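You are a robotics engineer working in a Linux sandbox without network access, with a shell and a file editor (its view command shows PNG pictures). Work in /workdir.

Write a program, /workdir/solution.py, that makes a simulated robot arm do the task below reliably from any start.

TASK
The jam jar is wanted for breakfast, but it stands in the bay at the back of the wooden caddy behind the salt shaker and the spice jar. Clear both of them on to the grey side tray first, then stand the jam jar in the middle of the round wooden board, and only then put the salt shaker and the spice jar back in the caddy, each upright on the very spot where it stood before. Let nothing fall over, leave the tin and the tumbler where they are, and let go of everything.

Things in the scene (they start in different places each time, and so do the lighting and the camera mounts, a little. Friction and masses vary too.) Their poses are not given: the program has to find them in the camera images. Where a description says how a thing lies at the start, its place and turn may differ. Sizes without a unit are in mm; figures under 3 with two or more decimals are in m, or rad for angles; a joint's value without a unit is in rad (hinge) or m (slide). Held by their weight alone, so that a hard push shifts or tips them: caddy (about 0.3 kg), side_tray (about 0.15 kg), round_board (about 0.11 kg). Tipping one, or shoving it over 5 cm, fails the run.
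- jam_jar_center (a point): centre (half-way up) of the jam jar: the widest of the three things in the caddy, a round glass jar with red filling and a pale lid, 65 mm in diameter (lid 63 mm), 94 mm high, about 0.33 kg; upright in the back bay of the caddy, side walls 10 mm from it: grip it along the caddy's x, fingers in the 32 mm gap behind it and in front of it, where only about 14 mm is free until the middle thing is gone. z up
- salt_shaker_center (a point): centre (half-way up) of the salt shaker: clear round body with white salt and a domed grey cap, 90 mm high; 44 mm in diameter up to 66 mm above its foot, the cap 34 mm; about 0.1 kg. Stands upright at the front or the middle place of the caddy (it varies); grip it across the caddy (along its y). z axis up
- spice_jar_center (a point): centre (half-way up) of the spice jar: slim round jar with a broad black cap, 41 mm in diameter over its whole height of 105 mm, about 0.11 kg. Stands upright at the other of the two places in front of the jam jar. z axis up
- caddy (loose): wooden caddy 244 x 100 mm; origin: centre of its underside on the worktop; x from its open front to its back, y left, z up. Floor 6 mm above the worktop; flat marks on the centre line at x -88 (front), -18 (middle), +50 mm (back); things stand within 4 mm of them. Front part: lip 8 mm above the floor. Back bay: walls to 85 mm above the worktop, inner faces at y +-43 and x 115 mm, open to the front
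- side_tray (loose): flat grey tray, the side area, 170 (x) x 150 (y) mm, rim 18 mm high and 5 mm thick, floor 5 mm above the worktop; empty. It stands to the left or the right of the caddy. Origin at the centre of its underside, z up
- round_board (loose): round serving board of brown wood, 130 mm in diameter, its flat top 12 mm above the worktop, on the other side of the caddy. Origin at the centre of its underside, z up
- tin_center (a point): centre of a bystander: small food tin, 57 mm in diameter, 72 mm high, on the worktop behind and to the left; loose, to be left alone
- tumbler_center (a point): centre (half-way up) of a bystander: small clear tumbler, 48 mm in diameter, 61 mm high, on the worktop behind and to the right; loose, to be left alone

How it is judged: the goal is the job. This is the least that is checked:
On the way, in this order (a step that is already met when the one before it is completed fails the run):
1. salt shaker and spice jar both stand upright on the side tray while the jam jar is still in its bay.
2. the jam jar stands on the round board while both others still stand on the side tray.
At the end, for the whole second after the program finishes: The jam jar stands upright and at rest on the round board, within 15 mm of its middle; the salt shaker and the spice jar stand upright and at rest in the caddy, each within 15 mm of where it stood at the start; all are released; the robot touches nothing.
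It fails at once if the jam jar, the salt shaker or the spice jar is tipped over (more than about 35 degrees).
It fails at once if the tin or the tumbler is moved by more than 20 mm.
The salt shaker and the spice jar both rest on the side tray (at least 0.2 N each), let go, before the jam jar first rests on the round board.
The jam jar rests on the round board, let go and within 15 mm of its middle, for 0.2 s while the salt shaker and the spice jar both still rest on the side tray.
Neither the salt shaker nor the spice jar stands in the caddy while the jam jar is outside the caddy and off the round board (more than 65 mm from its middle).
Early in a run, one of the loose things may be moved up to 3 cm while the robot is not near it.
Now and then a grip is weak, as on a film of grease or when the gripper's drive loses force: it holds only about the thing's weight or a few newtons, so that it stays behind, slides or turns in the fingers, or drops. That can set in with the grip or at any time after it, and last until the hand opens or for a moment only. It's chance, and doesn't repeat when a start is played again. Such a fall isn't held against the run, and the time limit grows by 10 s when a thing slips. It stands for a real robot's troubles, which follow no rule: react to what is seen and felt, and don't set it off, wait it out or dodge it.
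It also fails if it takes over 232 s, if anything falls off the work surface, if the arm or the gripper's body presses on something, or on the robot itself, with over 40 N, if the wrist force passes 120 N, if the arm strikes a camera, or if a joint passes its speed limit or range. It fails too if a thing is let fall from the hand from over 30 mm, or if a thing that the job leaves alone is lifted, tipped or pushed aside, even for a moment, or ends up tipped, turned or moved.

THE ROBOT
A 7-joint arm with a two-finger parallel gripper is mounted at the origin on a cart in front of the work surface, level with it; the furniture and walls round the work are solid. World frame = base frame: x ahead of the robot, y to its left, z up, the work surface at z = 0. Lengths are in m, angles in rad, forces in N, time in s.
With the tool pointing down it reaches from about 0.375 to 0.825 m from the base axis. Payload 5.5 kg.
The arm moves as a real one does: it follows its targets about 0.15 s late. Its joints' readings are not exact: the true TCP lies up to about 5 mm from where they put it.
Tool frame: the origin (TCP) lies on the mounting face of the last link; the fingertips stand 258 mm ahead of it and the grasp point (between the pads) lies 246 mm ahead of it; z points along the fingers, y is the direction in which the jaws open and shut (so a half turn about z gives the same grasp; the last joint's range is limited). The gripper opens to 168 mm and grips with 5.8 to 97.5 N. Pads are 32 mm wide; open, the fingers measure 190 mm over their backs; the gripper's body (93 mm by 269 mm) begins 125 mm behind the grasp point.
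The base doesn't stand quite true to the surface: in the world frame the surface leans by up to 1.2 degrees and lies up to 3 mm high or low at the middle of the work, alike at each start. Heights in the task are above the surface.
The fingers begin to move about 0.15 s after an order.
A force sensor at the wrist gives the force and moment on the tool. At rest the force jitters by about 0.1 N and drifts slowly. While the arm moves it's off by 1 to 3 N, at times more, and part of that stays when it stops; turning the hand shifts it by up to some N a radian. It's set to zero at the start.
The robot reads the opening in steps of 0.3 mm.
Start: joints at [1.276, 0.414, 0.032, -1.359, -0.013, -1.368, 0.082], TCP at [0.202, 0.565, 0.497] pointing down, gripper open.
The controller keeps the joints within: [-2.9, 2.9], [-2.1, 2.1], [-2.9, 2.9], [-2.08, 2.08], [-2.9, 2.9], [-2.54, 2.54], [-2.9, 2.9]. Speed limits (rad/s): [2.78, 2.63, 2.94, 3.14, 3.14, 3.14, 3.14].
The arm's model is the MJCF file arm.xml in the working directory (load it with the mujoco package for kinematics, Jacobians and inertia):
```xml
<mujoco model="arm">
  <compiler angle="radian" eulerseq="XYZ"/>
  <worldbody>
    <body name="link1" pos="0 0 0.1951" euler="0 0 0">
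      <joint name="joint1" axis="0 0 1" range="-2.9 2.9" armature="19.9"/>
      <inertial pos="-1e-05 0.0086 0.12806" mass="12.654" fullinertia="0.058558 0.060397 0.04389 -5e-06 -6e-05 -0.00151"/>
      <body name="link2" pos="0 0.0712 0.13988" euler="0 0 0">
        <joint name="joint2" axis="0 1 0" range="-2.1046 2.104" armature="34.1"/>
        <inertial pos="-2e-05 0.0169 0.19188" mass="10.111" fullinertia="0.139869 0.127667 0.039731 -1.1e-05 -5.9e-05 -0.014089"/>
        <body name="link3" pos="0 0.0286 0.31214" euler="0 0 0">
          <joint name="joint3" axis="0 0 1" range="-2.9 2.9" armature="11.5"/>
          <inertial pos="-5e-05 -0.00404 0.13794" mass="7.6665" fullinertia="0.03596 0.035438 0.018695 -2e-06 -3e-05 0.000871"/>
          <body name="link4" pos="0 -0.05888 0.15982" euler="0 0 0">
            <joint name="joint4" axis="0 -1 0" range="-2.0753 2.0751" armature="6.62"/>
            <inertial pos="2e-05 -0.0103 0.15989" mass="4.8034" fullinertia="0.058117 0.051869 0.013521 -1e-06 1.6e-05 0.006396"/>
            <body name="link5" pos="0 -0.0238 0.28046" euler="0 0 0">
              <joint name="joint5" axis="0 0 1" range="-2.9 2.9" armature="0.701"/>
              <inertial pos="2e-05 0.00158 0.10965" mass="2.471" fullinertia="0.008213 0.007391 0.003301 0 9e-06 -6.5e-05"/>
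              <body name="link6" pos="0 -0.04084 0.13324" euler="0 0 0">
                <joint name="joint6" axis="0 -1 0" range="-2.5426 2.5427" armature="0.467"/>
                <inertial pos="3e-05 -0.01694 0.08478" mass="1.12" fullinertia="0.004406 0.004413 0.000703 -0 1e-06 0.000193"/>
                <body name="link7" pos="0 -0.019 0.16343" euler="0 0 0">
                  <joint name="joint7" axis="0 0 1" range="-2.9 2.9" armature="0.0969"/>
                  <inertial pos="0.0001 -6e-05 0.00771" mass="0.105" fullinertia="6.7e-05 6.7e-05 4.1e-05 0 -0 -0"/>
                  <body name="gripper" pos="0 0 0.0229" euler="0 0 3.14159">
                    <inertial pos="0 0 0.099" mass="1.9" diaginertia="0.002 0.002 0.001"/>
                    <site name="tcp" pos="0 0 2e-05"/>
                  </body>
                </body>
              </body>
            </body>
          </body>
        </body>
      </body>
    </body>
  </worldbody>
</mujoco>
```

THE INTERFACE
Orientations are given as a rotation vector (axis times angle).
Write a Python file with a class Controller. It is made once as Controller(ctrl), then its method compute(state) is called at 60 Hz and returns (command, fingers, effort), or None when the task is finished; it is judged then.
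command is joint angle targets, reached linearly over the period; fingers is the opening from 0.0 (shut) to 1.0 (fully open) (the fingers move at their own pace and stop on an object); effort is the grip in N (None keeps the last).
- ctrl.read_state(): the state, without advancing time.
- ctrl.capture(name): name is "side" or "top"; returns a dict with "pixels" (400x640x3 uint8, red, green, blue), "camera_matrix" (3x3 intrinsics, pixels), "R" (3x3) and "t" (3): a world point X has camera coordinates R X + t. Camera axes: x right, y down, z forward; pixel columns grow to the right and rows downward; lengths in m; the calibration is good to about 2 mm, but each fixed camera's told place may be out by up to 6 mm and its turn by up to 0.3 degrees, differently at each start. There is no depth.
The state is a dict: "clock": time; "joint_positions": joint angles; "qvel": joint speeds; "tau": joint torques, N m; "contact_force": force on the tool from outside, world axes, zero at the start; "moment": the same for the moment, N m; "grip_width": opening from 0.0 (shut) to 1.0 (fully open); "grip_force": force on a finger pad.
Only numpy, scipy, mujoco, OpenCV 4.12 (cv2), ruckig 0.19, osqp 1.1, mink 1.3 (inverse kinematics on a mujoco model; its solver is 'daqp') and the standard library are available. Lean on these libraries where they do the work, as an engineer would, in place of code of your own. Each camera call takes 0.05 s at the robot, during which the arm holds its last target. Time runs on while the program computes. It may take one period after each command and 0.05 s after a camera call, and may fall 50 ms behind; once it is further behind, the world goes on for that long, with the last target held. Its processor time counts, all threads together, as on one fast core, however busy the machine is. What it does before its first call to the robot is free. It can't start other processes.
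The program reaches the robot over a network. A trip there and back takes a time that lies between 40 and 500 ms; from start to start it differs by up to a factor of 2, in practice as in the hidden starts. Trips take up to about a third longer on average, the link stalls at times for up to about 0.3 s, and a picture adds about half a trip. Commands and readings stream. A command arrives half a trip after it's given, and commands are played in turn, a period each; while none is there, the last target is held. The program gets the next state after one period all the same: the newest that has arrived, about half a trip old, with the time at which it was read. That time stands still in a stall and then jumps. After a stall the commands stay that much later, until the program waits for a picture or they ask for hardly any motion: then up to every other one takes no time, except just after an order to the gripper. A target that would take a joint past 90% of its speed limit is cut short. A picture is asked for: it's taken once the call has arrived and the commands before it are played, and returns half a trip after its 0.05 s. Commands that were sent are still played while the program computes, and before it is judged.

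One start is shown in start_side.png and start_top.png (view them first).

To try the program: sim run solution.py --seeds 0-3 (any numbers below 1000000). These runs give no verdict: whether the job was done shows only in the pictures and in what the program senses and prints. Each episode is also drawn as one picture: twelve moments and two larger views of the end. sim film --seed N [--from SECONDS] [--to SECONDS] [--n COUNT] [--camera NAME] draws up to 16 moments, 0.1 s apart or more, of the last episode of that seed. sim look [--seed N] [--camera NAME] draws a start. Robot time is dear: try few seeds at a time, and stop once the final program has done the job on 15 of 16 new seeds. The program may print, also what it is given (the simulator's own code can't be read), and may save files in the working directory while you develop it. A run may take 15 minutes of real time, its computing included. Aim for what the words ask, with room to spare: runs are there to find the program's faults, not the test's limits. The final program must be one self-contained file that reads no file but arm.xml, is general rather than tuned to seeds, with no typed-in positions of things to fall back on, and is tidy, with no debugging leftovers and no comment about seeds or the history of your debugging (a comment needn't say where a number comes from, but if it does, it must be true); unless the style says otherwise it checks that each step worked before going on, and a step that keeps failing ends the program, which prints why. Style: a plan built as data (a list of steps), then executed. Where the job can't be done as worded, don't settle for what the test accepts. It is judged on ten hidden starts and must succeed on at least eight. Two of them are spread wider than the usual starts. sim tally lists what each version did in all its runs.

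View /workdir/start_side.png

View /workdir/start_top.png

```bash
cd /workdir; ls -la; sim --help; sim run --help; sim look --help; sim film --help; nproc; python -V; pip list 2>/dev/null
```

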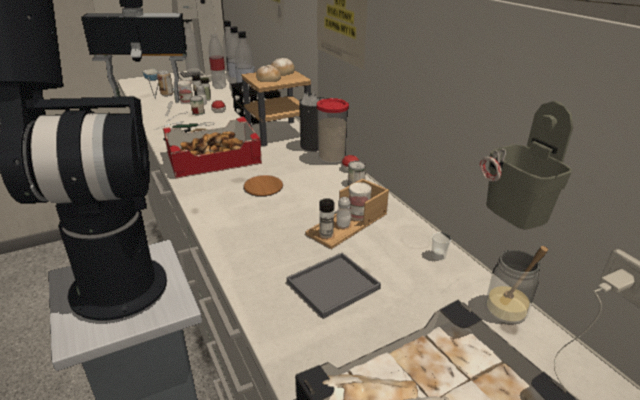

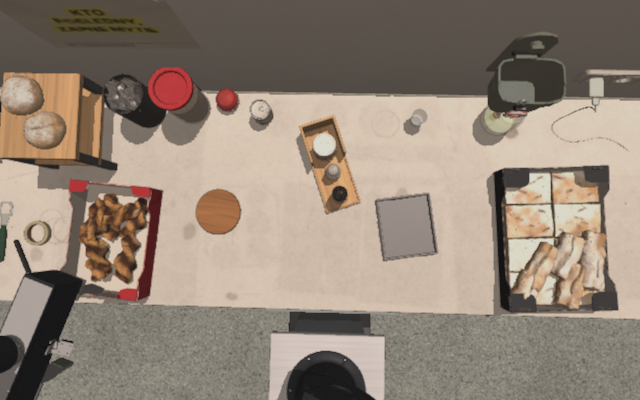

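```text
total 740
drwxr-xr-x  3 agent agent   4096 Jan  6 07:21 .
drwxr-xr-x 23 root  root    4096 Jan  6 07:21 ..
-rw-r--r--  1 agent agent   2420 Jan  1  1970 arm.xml
drwxr-xr-x  2 agent agent   4096 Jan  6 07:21 pics
-rw-r--r--  1 agent agent 423041 Jan  1  1970 start_side.png
-rw-r--r--  1 agent agent 314170 Jan  1  1970 start_top.png
usage: sim [-h] {run,look,film,tally} ...

positional arguments:
  {run,look,film,tally}

options:
  -h, --help            show this help message and exit
usage: sim run [-h] [--seeds SEEDS] [--film] program

positional arguments:
  program

options:
  -h, --help     show this help message and exit
  --seeds SEEDS
  --film
usage: sim look [-h] [--seed SEED] [--camera CAMERA]

options:
  -h, --help       show this help message and exit
  --seed SEED
  --camera CAMERA
usage: sim film [-h] [--seed SEED] [--from START] [--to STOP] [--n N]
                [--camera CAMERA]

options:
  -h, --help       show this help message and exit
  --seed SEED
  --from START
  --to STOP
  --n N
  --camera CAMERA
4
Python 3.13.15
```

```bash
cd /workdir; mkdir -p data; cat > grab.py <<'E'
import numpy as np, pickle, time, os, glob
class Controller:
    def __init__(s, ctrl):
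        s.c=ctrl
    def compute(s, st):
        d={'st':st}
        for k in range(2):
            for n in ('top','side'):
                d[n+str(k)]=s.c.capture(n); print(s.c.read_state()['clock'])
        i=len(glob.glob('data/g*.pkl'))
        pickle.dump(d,open('data/g%02d.pkl'%i,'wb'))
        print(i,st)
        for n in ('top0','side0'): print({k:v for k,v in d[n].items() if k!='pixels'})
        return None
E
sim run grab.py --seeds 0-1; sim look --seed 2; ls pics data
```

```text
seed 0: ran (3.75 s)
  peaks (forces smoothed over 0.04 s; joint_speed as a share of its limit): {'wrist_N': 0.05, 'joint_speed': 0.0}
  printed:
    0.4333
    1.0417
    1.6583
    2.2667
    1 {'clock': 0.0, 'joint_positions': array([ 1.27647761,  0.41455964,  0.03219057, -1.35974367, -0.01312519,
           -1.36845282,  0.08153969]), 'qvel': array([-0.00226051, -0.0009556 , -0.00177967, -0.00076732,  0.00105613,
            0.0040478 ,  0.00029372]), 'tau': array([ 1.33504296e-01, -7.07118996e+01, -3.66426637e+00,  3.53202735e+01,
           -1.73510105e+00, -2.50401528e-02,  7.57046249e-03]), 'contact_force': array([0., 0., 0.]), 'moment': array([-0.001766  , -0.00114232, -0.00265635]), 'grip_force': 0.0, 'grip_width': 1.0002385496183206}
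    {'camera_matrix': array([[488.27627087,   0.        , 321.02496879],
           [  0.        , 488.27627087, 195.05193155],
           [  0.        ,   0.        ,   1.        ]]), 'R': array([[ 0.00269362, -0.99998056, -0.00562411],
           [-0.99826451, -0.00235805, -0.0588423 ],
           [ 0.05882789,  0.00577284, -0.99825145]]), 't': array([0.0214536 , 0.55194742, 1.34657177])}
    {'camera_matrix': array([[475.06852691,   0.        , 322.56890726],
           [  0.        , 475.06852691, 207.65134371],
           [  0.        ,   0.        ,   1.        ]]), 'R': array([[ 0.87343324, -0.48644675, -0.02199864],
           [-0.2699177 , -0.44605686, -0.85333329],
           [ 0.40528856,  0.75126749, -0.52090148]]), 't': array([-0.46493349,  0.19627316,  1.13234159])}
seed 1: ran (3.03 s)
  peaks (forces smoothed over 0.04 s; joint_speed as a share of its limit): {'wrist_N': 0.05, 'joint_speed': 0.0}
  printed:
    0.3083
    0.7333
    1.1667
    1.6
    0 {'clock': 0.0, 'joint_positions': array([ 1.27650303,  0.41458295,  0.03215511, -1.35976898, -0.01311801,
           -1.36838556,  0.08148943]), 'qvel': array([-0.00193783, -0.00013612,  0.00243024,  0.0011416 ,  0.00133311,
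            0.00237287,  0.0009259 ]), 'tau': array([ 1.34610244e-01, -7.07036703e+01, -3.66031025e+00,  3.53300696e+01,
           -1.72777050e+00, -2.18795245e-02,  7.44161376e-03]), 'contact_force': array([0., 0., 0.]), 'moment': array([ 0.00262131, -0.00599744,  0.0017744 ]), 'grip_force': 0.0, 'grip_width': 1.0002385496183206}
    {'camera_matrix': array([[488.27627087,   0.        , 321.02496879],
           [  0.        , 488.27627087, 195.05193155],
           [  0.        ,   0.        ,   1.        ]]), 'R': array([[-1.93171580e-02, -9.99812635e-01, -1.24200248e-03],
           [-9.99226349e-01,  1.93483640e-02, -3.42395124e-02],
           [ 3.42571278e-02,  5.79631535e-04, -9.99412884e-01]]), 't': array([0.01513432, 0.51803901, 1.35529513])}
    {'camera_matrix': array([[475.06852691,   0.        , 322.56890726],
           [  0.        , 475.06852691, 207.65134371],
           [  0.        ,   0.        ,   1.        ]]), 'R': array([[ 0.88015143, -0.47458157, -0.01028541],
           [-0.26836524, -0.47959971, -0.83544253],
           [ 0.39155275,  0.73807618, -0.54948157]]), 't': array([-0.47484658,  0.17618819,  1.14300908])}
2 run
picture: /workdir/pics/look_1.png
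data:
g00.pkl
g01.pkl

pics:
look_1.png
```

View /workdir/pics/look_1.png

```bash
cd /workdir; sed -i '/print({k/d; s/print(i,st)/print(i)/; s/; print(s.c.read_state()\[.clock.\])//' grab.py; sed -i "s/i=len(glob.glob('data\/g\*.pkl'))/i=int(abs(d['top0']['t'][0])*1e6)/; s/g%02d/h%06d/" grab.py; sim run grab.py --seeds 2-15 | grep -v -e peaks -e printed | paste - - ; ls data pics
```

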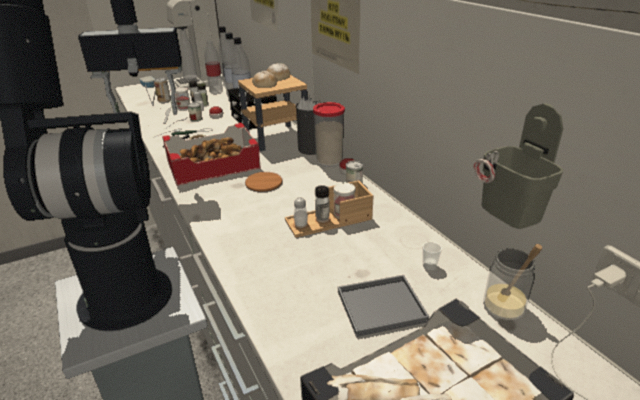

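```text
seed 2: ran (3.05 s)	    26408
seed 3: ran (3.56 s)	    16281
seed 4: ran (3.58 s)	    18995
seed 5: ran (3.38 s)	    17865
seed 6: ran (3.58 s)	    12594
seed 7: ran (3.22 s)	    6080
seed 8: ran (3.08 s)	    14639
seed 9: ran (2.79 s)	    21147
seed 10: ran (3.19 s)	    4883
seed 11: ran (3.62 s)	    6659
seed 12: ran (2.93 s)	    8566
seed 13: ran (2.68 s)	    28397
seed 14: ran (3.53 s)	    27370
seed 15: ran (3.31 s)	    21162
14 run	
data:
g00.pkl
g01.pkl
h004883.pkl
h006080.pkl
h006659.pkl
h008566.pkl
h012594.pkl
h014639.pkl
h016281.pkl
h017865.pkl
h018995.pkl
h021147.pkl
h021162.pkl
h026408.pkl
h027370.pkl
h028397.pkl

pics:
look_1.png
```

```bash
cd /workdir/data; mv g01.pkl s00.pkl; mv g00.pkl s01.pkl; i=2; for h in 26408 16281 18995 17865 12594 6080 14639 21147 4883 6659 8566 28397 27370 21162; do mv h$(printf %06d $h).pkl s$(printf %02d $i).pkl; i=$((i+1)); done; cd ..
cat > mont.py <<'E'
import pickle,cv2,numpy as np
D=[pickle.load(open('data/s%02d.pkl'%i,'rb')) for i in range(16)]
for n,(x0,x1,y0,y1) in (('top',(160,480,80,310)),('side',(200,520,130,360))):
    ims=[cv2.resize(d[n+'0']['pixels'][y0:y1,x0:x1,::-1],None,fx=1.5,fy=1.5,interpolation=cv2.INTER_CUBIC) for d in D]
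    cv2.imwrite('pics/m_%s.png'%n,np.vstack([np.hstack(ims[i*4:i*4+4]) for i in range(4)]))
for d in D:
    print([np.round(-d[n]['R'].T@d[n]['t'],3) for n in('top0','side0')], np.std(d['top0']['pixels'].astype(float)-d['top1']['pixels']), np.abs(d['top0']['t']-d['top1']['t']).max())
E
python mont.py
```

View /workdir/pics/m_top.png

View /workdir/pics/m_side.png

```text
[array([0.472, 0.015, 1.377]), array([ 0.   , -0.989,  0.747])] 0.7122933668707087 0.0
[array([0.472, 0.004, 1.372]), array([ 0.018, -0.984,  0.77 ])] 0.7433883846305227 0.0
[array([ 0.458, -0.003,  1.401]), array([ 0.023, -0.989,  0.765])] 0.7369113104147946 0.0
[array([ 0.473, -0.004,  1.396]), array([-0.   , -0.992,  0.762])] 0.7359815546940197 0.0
[array([0.474, 0.003, 1.369]), array([ 0.007, -0.983,  0.771])] 0.7492732937472637 0.0
[array([0.448, 0.003, 1.399]), array([ 0.029, -0.995,  0.756])] 0.7753188538089002 0.0
[array([ 0.456, -0.016,  1.4  ]), array([ 0.003, -0.995,  0.771])] 0.7525802160215466 0.0
[array([0.473, 0.013, 1.369]), array([ 0.002, -1.008,  0.741])] 0.7975045149209983 0.0
[array([0.447, 0.009, 1.391]), array([ 0.029, -0.981,  0.764])] 0.749682607858666 0.0
[array([ 0.446, -0.002,  1.396]), array([ 0.019, -1.009,  0.754])] 0.7575251882496864 0.0
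[array([ 4.610e-01, -1.000e-03,  1.403e+00]), array([ 0.015, -0.969,  0.747])] 0.6995396516286826 0.0
[array([4.49e-01, 1.00e-03, 1.37e+00]), array([ 0.005, -0.992,  0.752])] 0.7239661438427597 0.0
[array([ 0.453, -0.005,  1.402]), array([ 0.023, -1.001,  0.767])] 0.7537304912954658 0.0
[array([ 0.472, -0.011,  1.379]), array([ 0.027, -1.007,  0.751])] 0.7012278058975477 0.0
[array([ 0.448, -0.002,  1.37 ]), array([ 0.033, -0.975,  0.752])] 0.7118960673308656 0.0
[array([ 0.452, -0.013,  1.369]), array([ 0.033, -1.006,  0.765])] 0.6991176399146518 0.0
```

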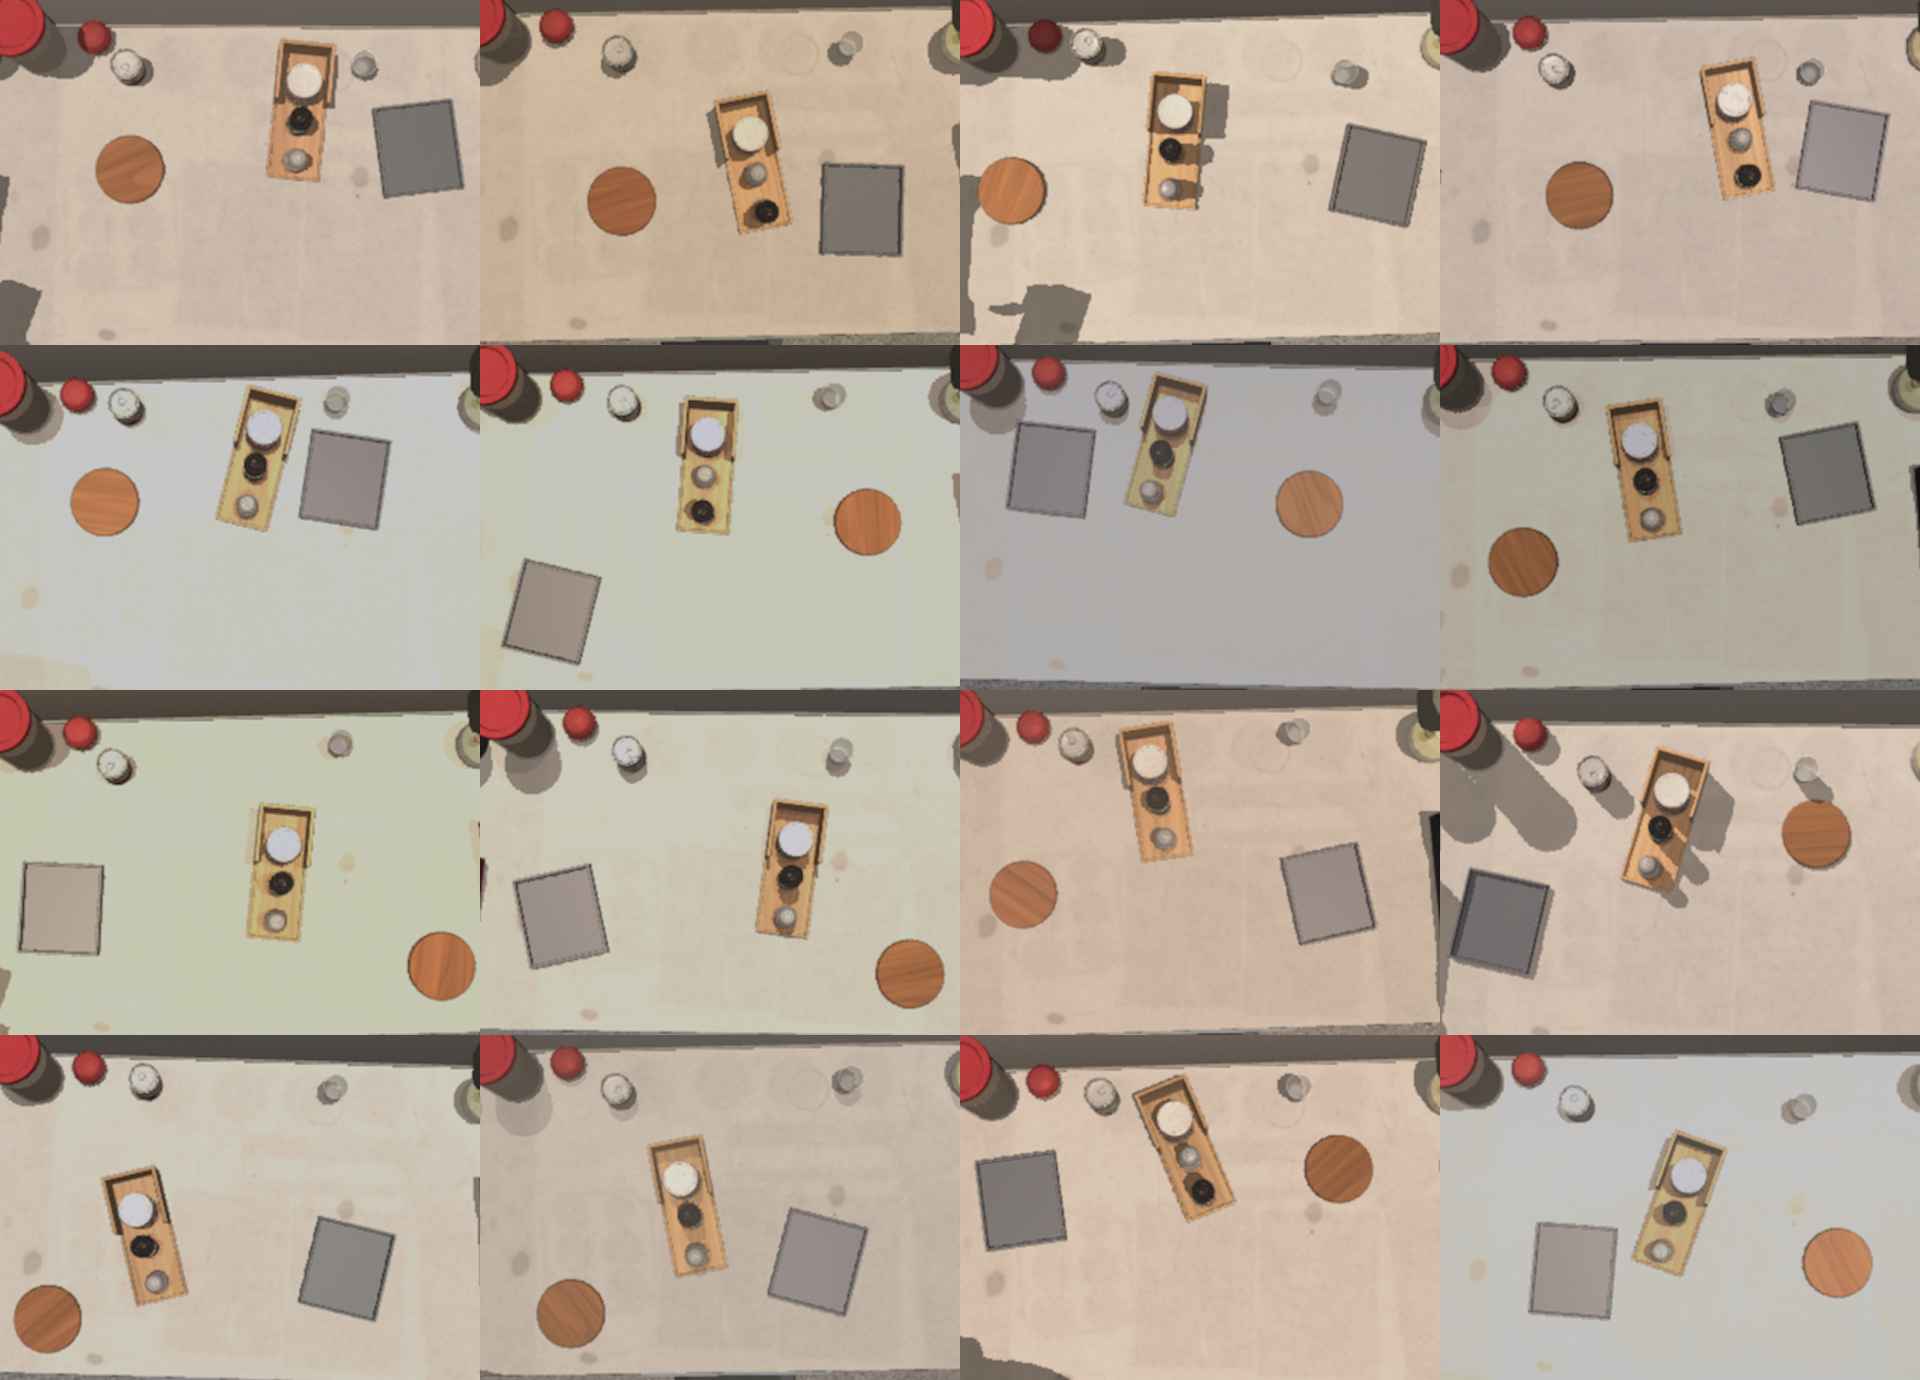

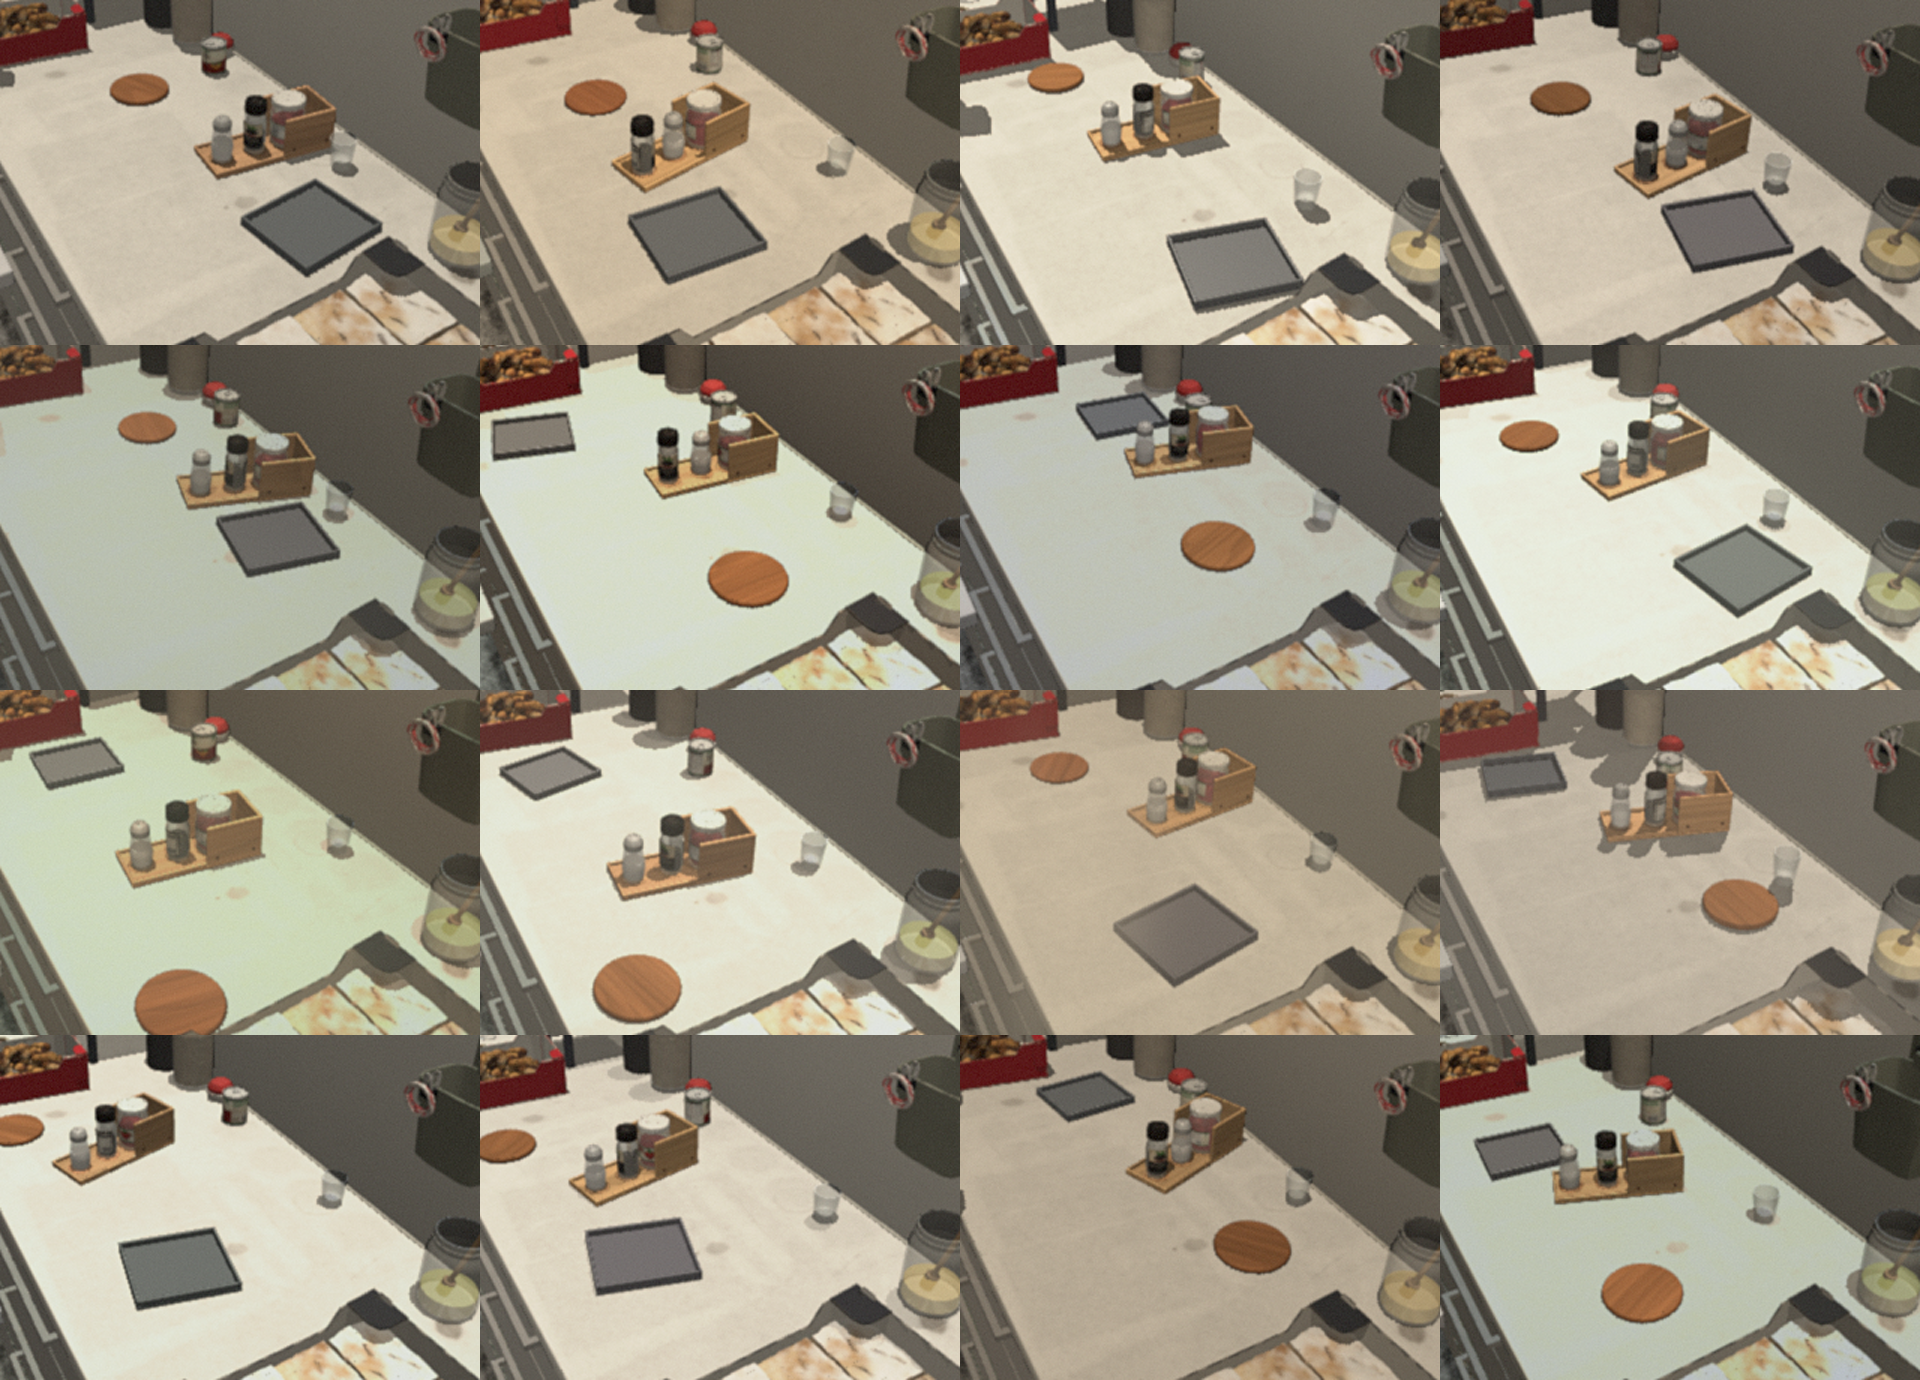

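```bash
cd /workdir; cat > z.py <<'E'
import pickle,cv2,numpy as np
D=[pickle.load(open('data/s%02d.pkl'%i,'rb')) for i in range(16)]
def c(i,n,x,y,w,h,f): return cv2.resize(D[i][n+'0']['pixels'][y:y+h,x:x+w,::-1],None,fx=f,fy=f,interpolation=cv2.INTER_NEAREST)
a=np.hstack([c(0,'top',325,98,70,110,7),c(1,'top',305,135,70,110,7),c(11,'top',275,110,70,110,7),c(6,'top',262,92,70,110,7)])
b=np.hstack([c(0,'side',310,175,140,85,7),c(9,'side',270,195,140,85,7)])
cv2.imwrite('pics/z.png',np.vstack([a,b]))
cv2.imwrite('pics/z2.png',np.hstack([c(0,'top',0,230,130,170,5),c(0,'side',70,0,170,170,5)]))
E
python z.py
```

View /workdir/pics/z.png

View /workdir/pics/z2.png

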